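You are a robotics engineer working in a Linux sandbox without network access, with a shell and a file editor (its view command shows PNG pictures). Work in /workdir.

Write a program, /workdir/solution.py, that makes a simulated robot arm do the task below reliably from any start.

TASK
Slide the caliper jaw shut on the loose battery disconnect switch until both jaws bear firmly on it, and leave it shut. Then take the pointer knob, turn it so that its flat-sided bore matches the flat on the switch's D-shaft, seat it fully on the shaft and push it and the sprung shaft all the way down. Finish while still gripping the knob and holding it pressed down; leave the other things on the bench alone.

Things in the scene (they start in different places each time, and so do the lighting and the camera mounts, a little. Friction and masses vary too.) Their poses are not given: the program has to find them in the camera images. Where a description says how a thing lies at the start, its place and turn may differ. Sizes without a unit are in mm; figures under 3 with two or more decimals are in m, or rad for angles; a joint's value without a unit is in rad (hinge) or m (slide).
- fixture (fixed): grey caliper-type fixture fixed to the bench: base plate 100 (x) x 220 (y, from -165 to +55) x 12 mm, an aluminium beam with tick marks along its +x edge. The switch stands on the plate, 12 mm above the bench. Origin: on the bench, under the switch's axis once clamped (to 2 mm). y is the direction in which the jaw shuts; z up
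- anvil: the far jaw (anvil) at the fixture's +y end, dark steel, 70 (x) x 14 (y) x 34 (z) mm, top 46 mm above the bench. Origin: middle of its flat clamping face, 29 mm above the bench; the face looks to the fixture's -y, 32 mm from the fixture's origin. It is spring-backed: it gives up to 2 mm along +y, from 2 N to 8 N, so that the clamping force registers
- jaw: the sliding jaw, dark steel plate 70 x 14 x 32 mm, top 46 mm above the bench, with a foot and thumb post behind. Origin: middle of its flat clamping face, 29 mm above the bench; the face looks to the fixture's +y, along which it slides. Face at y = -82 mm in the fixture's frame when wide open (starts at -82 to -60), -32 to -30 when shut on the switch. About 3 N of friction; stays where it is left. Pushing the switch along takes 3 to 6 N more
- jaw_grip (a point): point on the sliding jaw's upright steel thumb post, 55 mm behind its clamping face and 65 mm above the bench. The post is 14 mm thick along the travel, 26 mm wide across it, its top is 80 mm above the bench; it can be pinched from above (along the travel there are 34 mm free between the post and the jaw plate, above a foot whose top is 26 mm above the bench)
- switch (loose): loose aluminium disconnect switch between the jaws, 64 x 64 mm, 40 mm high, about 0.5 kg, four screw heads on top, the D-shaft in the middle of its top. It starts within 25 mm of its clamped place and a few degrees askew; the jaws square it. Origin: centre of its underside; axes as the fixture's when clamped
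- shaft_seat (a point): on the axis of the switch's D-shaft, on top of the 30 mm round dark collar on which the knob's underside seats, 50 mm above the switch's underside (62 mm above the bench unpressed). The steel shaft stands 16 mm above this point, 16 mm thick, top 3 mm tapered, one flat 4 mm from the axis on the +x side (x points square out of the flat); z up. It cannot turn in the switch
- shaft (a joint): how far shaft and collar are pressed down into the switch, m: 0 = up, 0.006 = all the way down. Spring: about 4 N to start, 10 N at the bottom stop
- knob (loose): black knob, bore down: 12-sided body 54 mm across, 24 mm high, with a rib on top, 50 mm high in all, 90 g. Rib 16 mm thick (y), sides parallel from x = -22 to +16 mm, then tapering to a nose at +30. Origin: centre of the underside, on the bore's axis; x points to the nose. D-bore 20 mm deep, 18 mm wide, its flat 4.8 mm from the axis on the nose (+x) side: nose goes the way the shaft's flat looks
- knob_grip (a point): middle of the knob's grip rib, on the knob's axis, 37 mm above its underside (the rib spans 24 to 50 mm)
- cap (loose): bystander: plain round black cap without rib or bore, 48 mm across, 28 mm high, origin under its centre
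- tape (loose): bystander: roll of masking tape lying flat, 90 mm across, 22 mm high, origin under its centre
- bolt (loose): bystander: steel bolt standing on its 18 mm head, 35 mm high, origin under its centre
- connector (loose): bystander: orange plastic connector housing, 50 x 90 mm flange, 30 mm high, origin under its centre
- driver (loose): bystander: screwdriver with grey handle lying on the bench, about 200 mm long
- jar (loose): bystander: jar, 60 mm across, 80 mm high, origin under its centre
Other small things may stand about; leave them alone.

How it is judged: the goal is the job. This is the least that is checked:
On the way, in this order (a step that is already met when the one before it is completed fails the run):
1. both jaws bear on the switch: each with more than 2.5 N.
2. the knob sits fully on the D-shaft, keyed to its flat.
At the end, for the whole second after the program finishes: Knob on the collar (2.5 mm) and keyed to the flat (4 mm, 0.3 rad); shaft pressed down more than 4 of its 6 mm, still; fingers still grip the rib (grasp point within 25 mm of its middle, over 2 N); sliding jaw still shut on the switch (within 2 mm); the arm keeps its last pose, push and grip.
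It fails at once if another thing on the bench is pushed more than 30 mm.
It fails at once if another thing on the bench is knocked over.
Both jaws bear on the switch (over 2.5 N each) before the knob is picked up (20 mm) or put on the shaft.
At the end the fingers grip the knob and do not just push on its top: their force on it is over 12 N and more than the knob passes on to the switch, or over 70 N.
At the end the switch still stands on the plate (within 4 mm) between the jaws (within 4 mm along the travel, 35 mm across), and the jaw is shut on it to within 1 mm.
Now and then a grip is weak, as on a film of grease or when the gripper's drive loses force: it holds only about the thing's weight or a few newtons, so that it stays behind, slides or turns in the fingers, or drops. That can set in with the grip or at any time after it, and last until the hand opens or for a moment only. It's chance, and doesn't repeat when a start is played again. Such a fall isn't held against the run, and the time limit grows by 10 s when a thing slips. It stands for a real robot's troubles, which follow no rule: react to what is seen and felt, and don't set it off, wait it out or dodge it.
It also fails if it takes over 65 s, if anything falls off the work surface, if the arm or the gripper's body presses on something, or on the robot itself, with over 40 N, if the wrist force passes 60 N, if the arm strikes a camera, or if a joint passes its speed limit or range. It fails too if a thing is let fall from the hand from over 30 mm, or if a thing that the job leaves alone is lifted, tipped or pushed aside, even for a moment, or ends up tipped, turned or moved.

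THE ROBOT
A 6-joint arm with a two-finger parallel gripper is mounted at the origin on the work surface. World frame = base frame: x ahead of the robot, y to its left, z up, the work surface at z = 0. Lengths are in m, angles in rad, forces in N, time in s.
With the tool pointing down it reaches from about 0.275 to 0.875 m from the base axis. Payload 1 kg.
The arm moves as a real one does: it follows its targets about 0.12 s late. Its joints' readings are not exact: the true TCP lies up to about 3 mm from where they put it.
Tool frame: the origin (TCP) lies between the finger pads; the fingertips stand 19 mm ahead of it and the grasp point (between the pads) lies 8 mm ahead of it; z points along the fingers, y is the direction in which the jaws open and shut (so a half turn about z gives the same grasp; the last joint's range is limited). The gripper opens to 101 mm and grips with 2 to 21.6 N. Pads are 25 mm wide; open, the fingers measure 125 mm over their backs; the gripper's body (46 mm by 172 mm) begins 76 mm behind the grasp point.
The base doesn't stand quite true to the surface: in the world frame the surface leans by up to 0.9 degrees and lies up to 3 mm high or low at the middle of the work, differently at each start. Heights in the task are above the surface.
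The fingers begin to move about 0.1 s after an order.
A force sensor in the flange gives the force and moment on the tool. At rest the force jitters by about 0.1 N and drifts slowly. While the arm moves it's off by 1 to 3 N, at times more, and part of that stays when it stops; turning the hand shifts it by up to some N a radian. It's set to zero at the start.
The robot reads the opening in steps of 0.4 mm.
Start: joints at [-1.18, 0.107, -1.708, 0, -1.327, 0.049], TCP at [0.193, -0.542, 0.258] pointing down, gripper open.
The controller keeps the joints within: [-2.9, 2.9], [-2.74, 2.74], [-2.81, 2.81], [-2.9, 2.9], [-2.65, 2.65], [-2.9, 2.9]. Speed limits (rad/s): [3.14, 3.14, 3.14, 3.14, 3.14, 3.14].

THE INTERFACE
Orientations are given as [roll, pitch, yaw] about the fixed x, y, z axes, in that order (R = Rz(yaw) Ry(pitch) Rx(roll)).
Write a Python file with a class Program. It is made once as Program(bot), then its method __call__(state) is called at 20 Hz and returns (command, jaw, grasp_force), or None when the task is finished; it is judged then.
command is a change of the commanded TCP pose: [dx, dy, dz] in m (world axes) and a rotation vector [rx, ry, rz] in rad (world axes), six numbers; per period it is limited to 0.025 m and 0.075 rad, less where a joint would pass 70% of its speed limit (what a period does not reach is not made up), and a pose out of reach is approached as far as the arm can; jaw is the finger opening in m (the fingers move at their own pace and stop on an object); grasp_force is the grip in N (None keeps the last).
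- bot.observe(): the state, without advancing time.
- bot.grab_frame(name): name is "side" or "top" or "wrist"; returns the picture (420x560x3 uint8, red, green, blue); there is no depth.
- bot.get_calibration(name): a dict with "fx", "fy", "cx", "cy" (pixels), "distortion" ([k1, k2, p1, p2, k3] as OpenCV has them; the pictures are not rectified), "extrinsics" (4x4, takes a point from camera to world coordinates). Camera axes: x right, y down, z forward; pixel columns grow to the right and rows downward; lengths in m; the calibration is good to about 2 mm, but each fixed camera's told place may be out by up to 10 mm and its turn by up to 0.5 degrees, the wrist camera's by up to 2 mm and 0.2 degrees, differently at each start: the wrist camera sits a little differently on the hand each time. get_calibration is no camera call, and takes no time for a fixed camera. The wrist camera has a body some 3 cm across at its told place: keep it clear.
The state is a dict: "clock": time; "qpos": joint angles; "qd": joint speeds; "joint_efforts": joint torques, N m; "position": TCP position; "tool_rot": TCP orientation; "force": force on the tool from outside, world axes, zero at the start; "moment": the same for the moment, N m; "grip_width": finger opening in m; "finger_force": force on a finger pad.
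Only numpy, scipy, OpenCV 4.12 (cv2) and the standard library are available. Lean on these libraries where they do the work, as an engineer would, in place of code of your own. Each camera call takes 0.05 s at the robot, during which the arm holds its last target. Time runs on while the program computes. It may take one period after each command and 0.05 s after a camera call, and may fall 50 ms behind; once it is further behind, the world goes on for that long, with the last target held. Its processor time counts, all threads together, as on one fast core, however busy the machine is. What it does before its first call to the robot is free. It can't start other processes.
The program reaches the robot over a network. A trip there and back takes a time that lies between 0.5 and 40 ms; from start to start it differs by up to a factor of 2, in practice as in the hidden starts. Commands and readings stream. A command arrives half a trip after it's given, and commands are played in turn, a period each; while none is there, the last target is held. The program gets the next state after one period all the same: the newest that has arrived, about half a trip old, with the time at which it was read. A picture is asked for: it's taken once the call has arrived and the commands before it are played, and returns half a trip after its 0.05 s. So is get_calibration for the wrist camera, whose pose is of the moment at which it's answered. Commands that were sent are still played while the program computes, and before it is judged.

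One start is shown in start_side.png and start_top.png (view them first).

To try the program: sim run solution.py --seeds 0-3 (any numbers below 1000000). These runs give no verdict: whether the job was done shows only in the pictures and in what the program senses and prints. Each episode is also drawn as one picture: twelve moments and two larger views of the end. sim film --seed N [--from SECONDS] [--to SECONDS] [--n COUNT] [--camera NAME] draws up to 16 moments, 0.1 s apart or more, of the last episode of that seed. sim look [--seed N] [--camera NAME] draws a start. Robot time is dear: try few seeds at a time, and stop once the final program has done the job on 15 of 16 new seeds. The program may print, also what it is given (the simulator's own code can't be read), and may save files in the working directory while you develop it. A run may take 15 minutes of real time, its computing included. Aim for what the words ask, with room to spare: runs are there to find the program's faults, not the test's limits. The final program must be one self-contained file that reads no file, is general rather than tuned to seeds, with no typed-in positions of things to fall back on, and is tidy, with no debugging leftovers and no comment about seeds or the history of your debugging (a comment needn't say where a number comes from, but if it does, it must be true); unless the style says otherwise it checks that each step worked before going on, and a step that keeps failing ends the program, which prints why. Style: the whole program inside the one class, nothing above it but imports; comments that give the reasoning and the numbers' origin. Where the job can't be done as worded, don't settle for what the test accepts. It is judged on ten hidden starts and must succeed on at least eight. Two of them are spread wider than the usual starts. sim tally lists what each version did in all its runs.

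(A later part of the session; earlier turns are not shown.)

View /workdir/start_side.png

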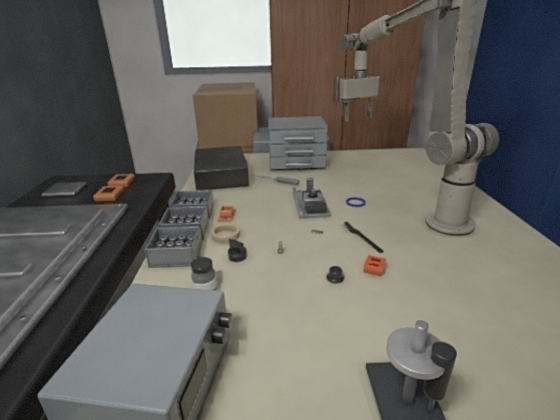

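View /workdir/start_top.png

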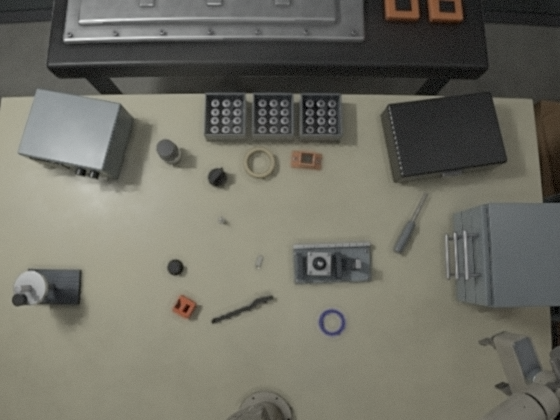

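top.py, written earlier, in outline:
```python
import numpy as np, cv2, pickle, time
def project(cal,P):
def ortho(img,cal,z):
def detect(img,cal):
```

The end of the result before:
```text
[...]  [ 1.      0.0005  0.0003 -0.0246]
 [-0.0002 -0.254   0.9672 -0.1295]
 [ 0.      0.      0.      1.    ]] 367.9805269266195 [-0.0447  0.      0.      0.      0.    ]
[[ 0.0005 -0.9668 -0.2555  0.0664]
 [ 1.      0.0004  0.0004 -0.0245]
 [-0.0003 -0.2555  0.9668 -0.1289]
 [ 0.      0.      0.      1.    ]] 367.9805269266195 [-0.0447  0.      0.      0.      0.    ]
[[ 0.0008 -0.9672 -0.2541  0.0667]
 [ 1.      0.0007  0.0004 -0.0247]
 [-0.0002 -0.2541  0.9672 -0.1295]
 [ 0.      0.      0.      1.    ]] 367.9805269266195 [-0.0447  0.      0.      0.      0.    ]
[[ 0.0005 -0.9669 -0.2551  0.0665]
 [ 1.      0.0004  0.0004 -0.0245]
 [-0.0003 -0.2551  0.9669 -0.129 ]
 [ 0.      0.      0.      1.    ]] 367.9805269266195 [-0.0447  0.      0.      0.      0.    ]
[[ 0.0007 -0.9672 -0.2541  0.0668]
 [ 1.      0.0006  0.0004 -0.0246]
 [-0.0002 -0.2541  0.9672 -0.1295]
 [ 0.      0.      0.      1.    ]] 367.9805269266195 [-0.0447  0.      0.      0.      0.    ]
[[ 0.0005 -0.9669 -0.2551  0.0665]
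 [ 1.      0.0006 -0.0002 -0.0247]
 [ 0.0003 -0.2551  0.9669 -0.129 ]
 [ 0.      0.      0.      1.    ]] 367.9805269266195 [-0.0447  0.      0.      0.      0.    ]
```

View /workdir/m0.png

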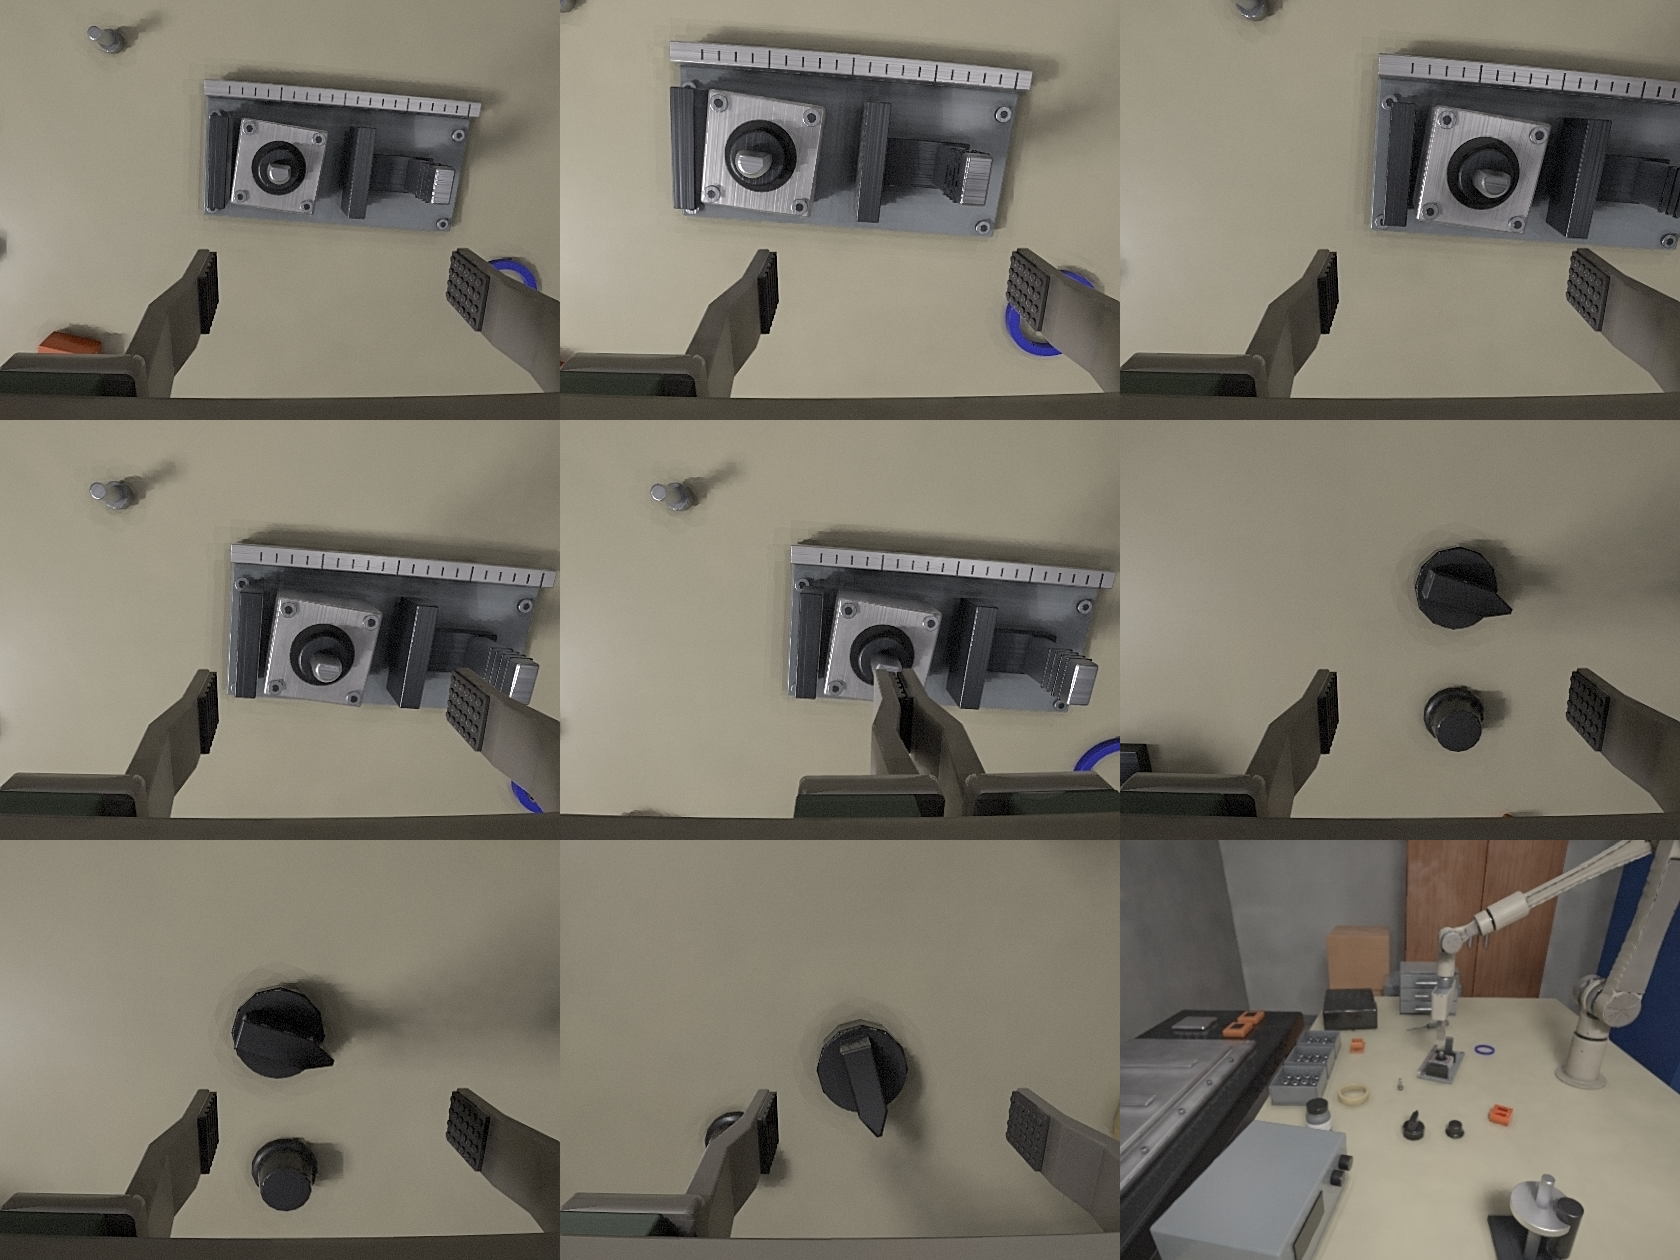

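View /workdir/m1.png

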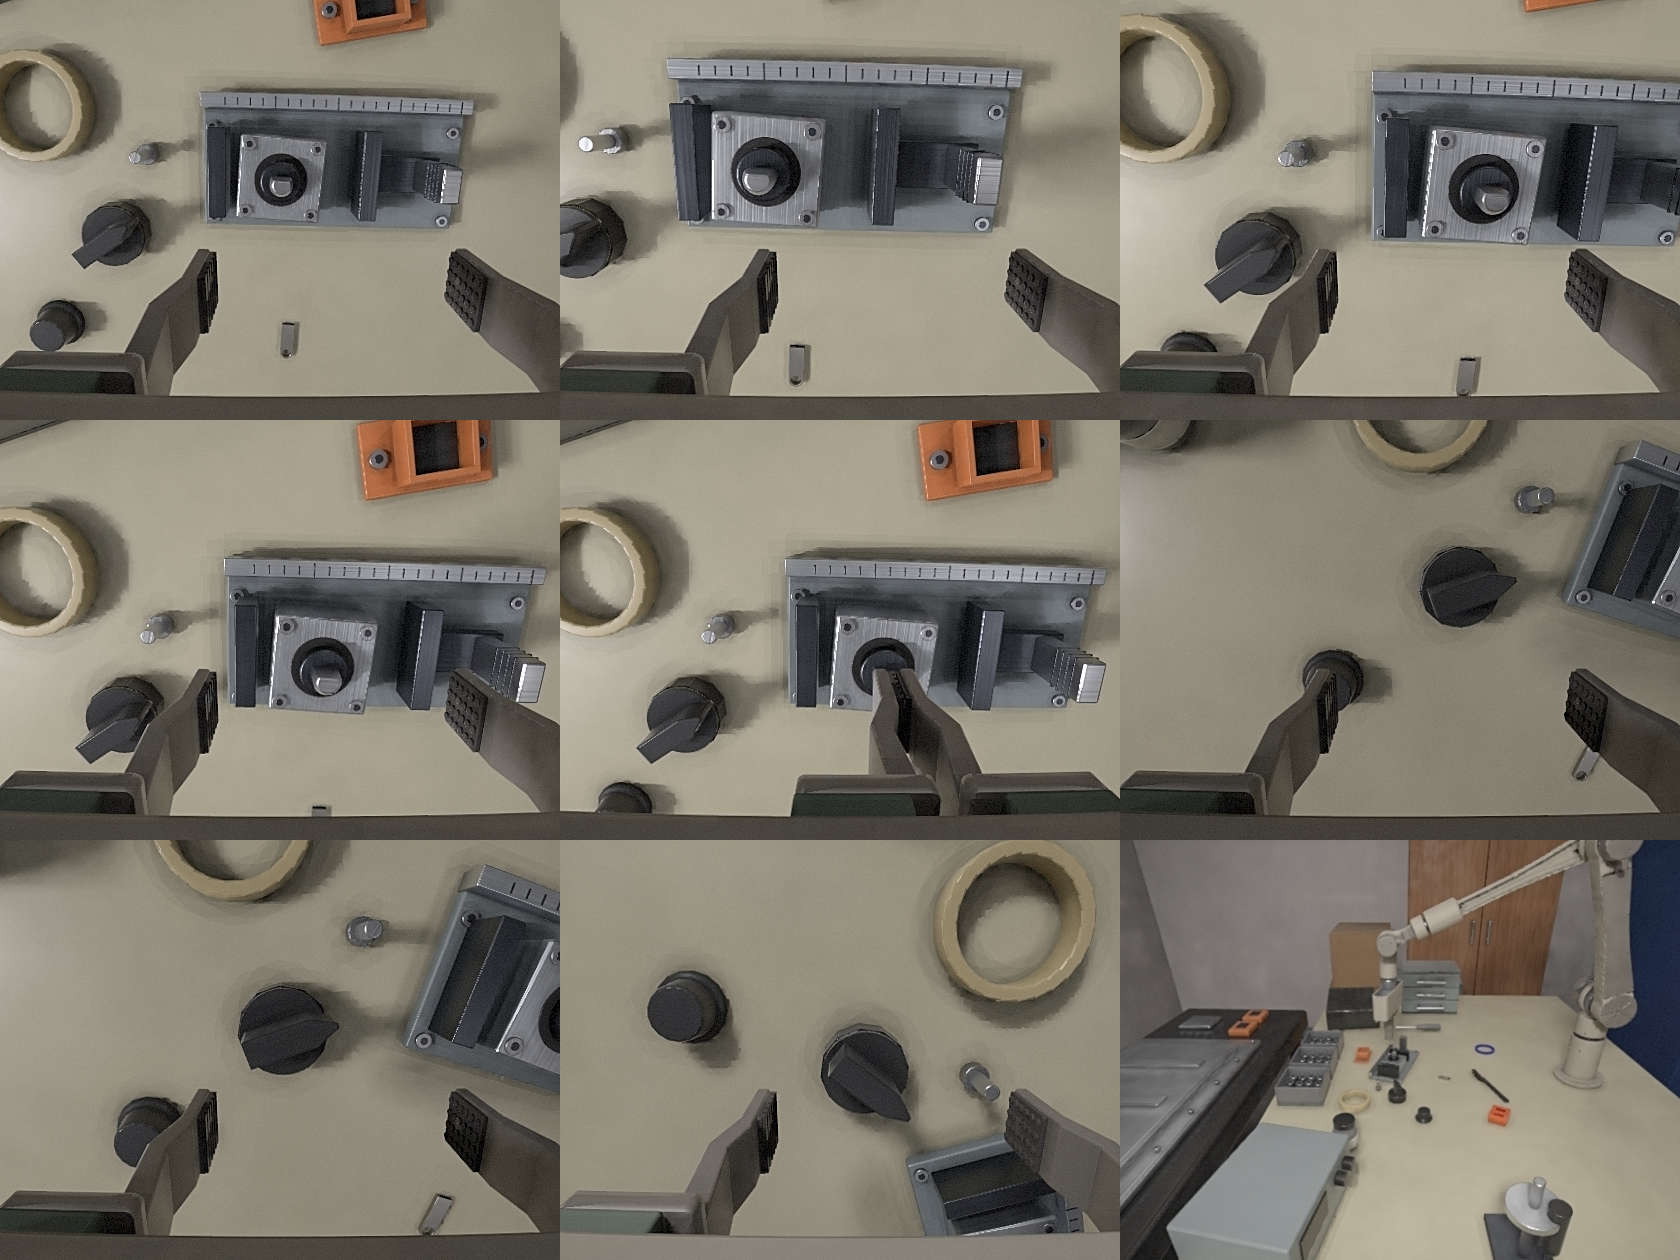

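```bash
cd /workdir; python3 -c "
import pickle,glob,cv2,numpy as np
fs=sorted(glob.glob('d/e_*'))
S=[pickle.load(open(f,'rb'))[1] for f in fs]
z=lambda im,x,y,w,h,k: cv2.resize((255*(im[y:y+h,x:x+w,::-1]/255.)**.7).astype(np.uint8),None,fx=k,fy=k,interpolation=cv2.INTER_CUBIC)
a=z(S[0][3][1],90,30,400,220,4)
b=np.hstack([z(S[0][8][1],270,110,133,133,4),z(S[0][10][1],230,170,133,133,4),z(S[1][10][1],240,170,134,133,4)])
c=np.hstack([z(S[2][8][1],270,110,133,133,4),z(S[2][9][1],230,120,133,133,4),z(S[2][10][1],240,170,134,133,4)])
cv2.imwrite('m.png',np.vstack([a,b,c]))
"
```

View /workdir/m.png

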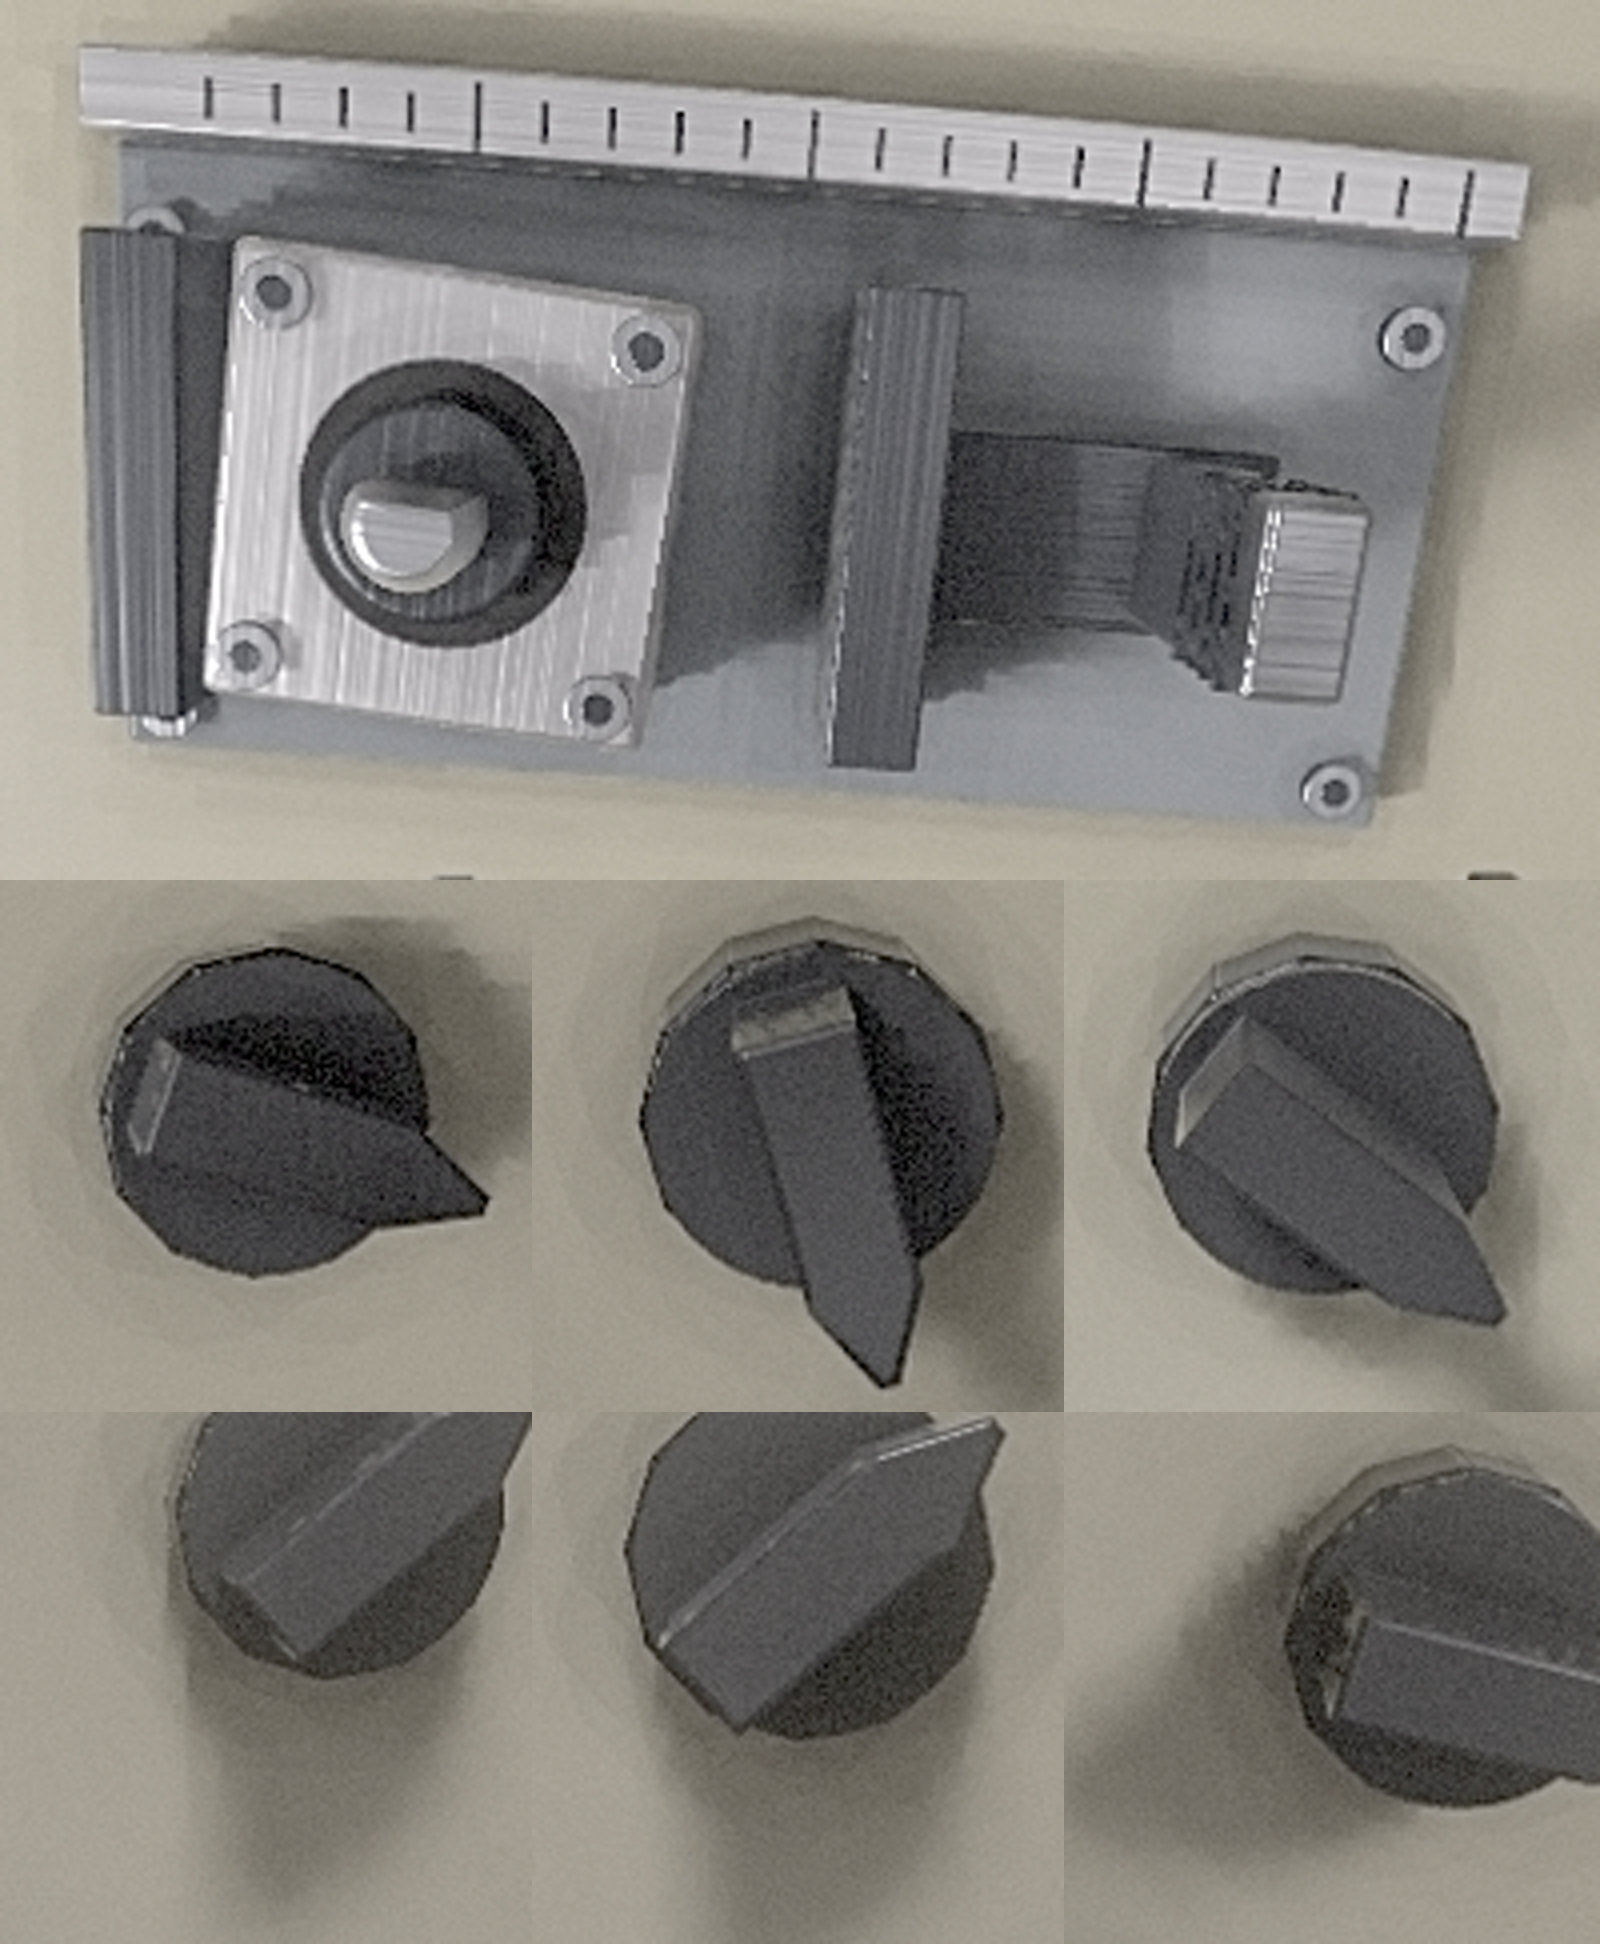

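```bash
cd /workdir; cat > ef.py <<'E'
import numpy as np, cv2, pickle, glob
from scipy.optimize import least_squares
from top import project, detect
np.set_printoptions(precision=2,suppress=True,linewidth=200)
def circle(x,y,z,r,pol,n=24):
    a=np.arange(n)*2*np.pi/n; c,s=np.cos(a),np.sin(a)
    return np.c_[x+r*c,y+r*s,z+0*a,c,s,pol+0*a]
def line(p,q,z,pol,n):
    p,q=np.array(p,float),np.array(q,float); d=(q-p)/np.linalg.norm(q-p); t=(np.arange(n)+1)/(n+1)
    return np.c_[p+t[:,None]*(q-p),z+0*t,d[1]+0*t,-d[0]+0*t,pol+0*t]
def poly(V,z,pol,n): return np.vstack([line(V[i],V[(i+1)%len(V)],z,pol,n) for i in range(len(V))])
def rect(x0,x1,y0,y1,z,pol,n): return poly([(x0,y0),(x1,y0),(x1,y1),(x0,y1)],z,pol,n)
def place(m,pose):
    c,s=np.cos(pose[3]),np.sin(pose[3]); R=np.array([[c,-s,0],[s,c,0],[0,0,1]])
    return m[:,:3]@R.T+pose[:3], np.c_[m[:,3:5],0*m[:,0]]@R.T
def samp(g,uv): 
    return cv2.remap(g,uv.astype(np.float32),None,cv2.INTER_LINEAR,borderMode=cv2.BORDER_REPLICATE)
def edges(g,cal,m,pose,reach):
    P,N=place(m,pose); s=np.arange(-reach-.5,reach+.51,.125)
    L=P[:,None]+s[None,:,None]*N[:,None]
    v=samp(g,project(cal,L/1000)); d=v[:,8:]-v[:,:-8]
    d=np.where(m[:,5:]==0,abs(d),d*m[:,5:]); i=d.argmax(1); k=np.arange(len(m))
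    return L[k,i+4],d[k,i]
def fit(views,model,p0,reaches=(4,2,1.2,1.2),prior=None):
    p=np.array(p0,float)
    for reach in reaches:
        m,pose=model(p); E=[edges(g,cal,m,pose,reach) for g,cal in views]
        def res(p):
            m,pose=model(p);P,N=place(m,pose);r=[]
            for (g,cal),(Q,w) in zip(views,E):
                C=cal['extrinsics'][:3,3]*1000
                H=C+(Q-C)*((P[:,2]-C[2])/(Q[:,2]-C[2]))[:,None]
                r.append(((H-P)*N).sum(1)*np.clip(w/20,0,1))
            return np.concatenate(r+[(p-p0)*1e-2])
        o=least_squares(res,p,loss='cauchy',f_scale=.3); p=o.x
    return p,np.median(abs(o.fun))
def gray(im): return cv2.GaussianBlur(im.astype(np.float32).mean(2),(0,0),.7)
def back(cal,u,v,z):
    K=np.array([[cal['fx'],0,cal['cx']],[0,cal['fy'],cal['cy']],[0,0,1]])
    xy=cv2.undistortPoints(np.array([[[u,v]]],float),K,cal['distortion'])[0,0]; T=cal['extrinsics']; d=T[:3,:3]@np.r_[xy,1];C=T[:3,3]*1000
    return C+d*(z-C[2])/d[2]
def draw(im,cal,m,pose,k=3):
    im=cv2.resize((255*(im[...,::-1]/255.)**.7).astype(np.uint8),None,fx=k,fy=k,interpolation=cv2.INTER_CUBIC)
    for u in project(cal,place(m,pose)[0]/1000): cv2.circle(im,tuple(np.round((u+.5)*k-.5).astype(int)),1,(0,0,255),-1)
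    return im
E
cat > meas.py <<'E'
from ef import *
S=[pickle.load(open(f,'rb'))[1] for f in sorted(glob.glob('d/e_*'))]
for sh in S:
    V=[(gray(s[1]),s[2]) for s in sh[2:6]]
    b,c,_=detect(sh[0][1],sh[0][2]); print()
    def sw(r=20,zb=53,a=25,zs=55,rs=2.2,h=32,zt=52): return np.vstack([circle(0,0,zb,r,1,40),rect(-h,h,-h,h,zt,-1,12)]+[circle(i*a,j*a,zs,rs,1,8) for i in(-1,1) for j in (-1,1)])
    def search(m,pose,rng,yaws,v=V[1]):
        best=(-9,)
        G=np.stack(np.meshgrid(np.arange(-rng,rng+1,1.5),np.arange(-rng,rng+1,1.5),[0]),-1).reshape(-1,1,3)
        for y in yaws:
            q=np.array(pose)+[0,0,0,y];P,N=place(m,q)
            d=samp(v[0],project(v[1],(P+G+N*1.5)/1000))-samp(v[0],project(v[1],(P+G-N*1.5)/1000))
            sc=np.clip(np.where(m[:,5]==0,abs(d),d*m[:,5]),-30,30).mean(1);i=sc.argmax()
            if sc[i]>best[0]: best=(sc[i],q+np.r_[G[i,0],0])
        return best[1]
    p=search(sw(),[b[1]*1000,b[2]*1000,0,b[3]],25,np.arange(-.3,.3,.04))
    q,e=fit(V,lambda p:(sw(p[4],52+p[5],p[6],52+p[7],p[8],p[9]),p[:4]),np.r_[p,20,1,25,3,2.2,32]);print('switch',q,e)
    t,e=fit(V[:3],lambda p:(circle(p[0],p[1],p[2],p[3],-1,30)[5:-4],q[:4]),[0,0,77,7.5],(2,1,1));print(' shaft',t,e)
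    beam=lambda x0=38,x1=50,z=34: np.vstack([line((x1,-165),(x1,55),z,-1,30),line((x0,55),(x0,-165),z,-1,30),line((x1,55),(x0,55),z,-1,5),line((x0,-165),(x1,-165),z,-1,5)])
    anv=lambda: rect(-35,35,32,46,46,0,8)
    plate=lambda: np.vstack([line((-50,55),(-50,-165),12,1,30),line((-50,-165),(30,-165),12,1,10),line((30,55),(-50,55),12,1,10)])
    f=search(np.vstack([beam(),anv(),plate()]),np.r_[q[:3],b[3]],25,np.arange(-.15,.15,.02))
    f[2]=q[2]
    f,e=fit(V[:2],lambda p:(np.vstack([beam(*p[4:7]),anv(),plate()]),p[:4]),np.r_[f,38,50,34]);print('fix',f,e)
    im=draw(sh[3][1],sh[3][2],np.vstack([beam(*f[4:7]),anv(),plate()]),f[:4]);cv2.imwrite('m.png',im)
    KV=[(gray(s[1]),s[2]) for s in sh[8:11]]
    def kn(R=27,zb=24,tip=30,tw=1.5,zr=50):
        a=np.radians(15+30*np.arange(1,11))
        V_=R*np.c_[np.cos(a),np.sin(a)]
        return np.vstack([line(V_[i],V_[i+1],zb,1,5) for i in range(9)]+[line((22,-(8+(tw-8)*6/14)),(tip,-tw),zr,1,6),line((tip,tw),(22,8+(tw-8)*6/14),zr,1,6),line((tip,-tw),(tip,tw),zr,1,2)])
    k=search(kn(),[c[0][1]*1000,c[0][2]*1000,0,0],25,np.arange(0,6.28,.1),KV[0])
    k,e=fit(KV,lambda p:(kn(p[4],24,p[5],p[6]),p[:4]),np.r_[k,27,30,1.5]);print('knob',k,e)
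    cv2.imwrite('m0.png',draw(sh[9][1],sh[9][2],kn(k[4],24,k[5],k[6]),k[:4]))
E
python3 meas.py
```

View /workdir/m.png

View /workdir/m0.png

```text
[2.33 1.96 1.51] 
switch [443.12 -18.15   1.79  -0.42  19.98   2.25  25.01   3.85   2.27  31.26] 0.1904594153690416
 shaft [ 0.06 -0.53 74.14  8.6 ] 0.21760018036072085
fix [454.53 -20.54   5.44  -0.34  38.73  50.64   8.24] 0.12244464789382353
knob [540.19 293.76   9.24   4.41  27.25  30.33   1.61] 0.19458925414159325
[2.2  1.91 1.61] 
switch [598.46 -17.1   -3.33  -0.34  20.01   3.18  24.99   4.72   2.25  31.44] 0.2022035782007292
 shaft [-1.31 -0.63 77.8   7.11] 0.2518073284013217
fix [614.01 -20.49  -2.85  -0.29  38.09  50.31   4.44] 0.10581715842038024
knob [585.36 137.06   5.41   5.04  26.97  29.29   1.24] 0.2155905162461482
[2.22 1.21 1.13] 
switch [454.52  44.87   0.33   0.32  20.09   1.78  25.02   3.47   2.3   30.79] 0.19209150526091656
 shaft [-1.61  0.03 78.87  6.19] 0.4315933410619327
fix [464.08  56.36   0.6    0.32  37.84  50.1   10.1 ] 0.08587704379608203
knob [566.26 301.66  -2.73   5.42  27.81  30.52   0.51] 0.21148382722141768
```

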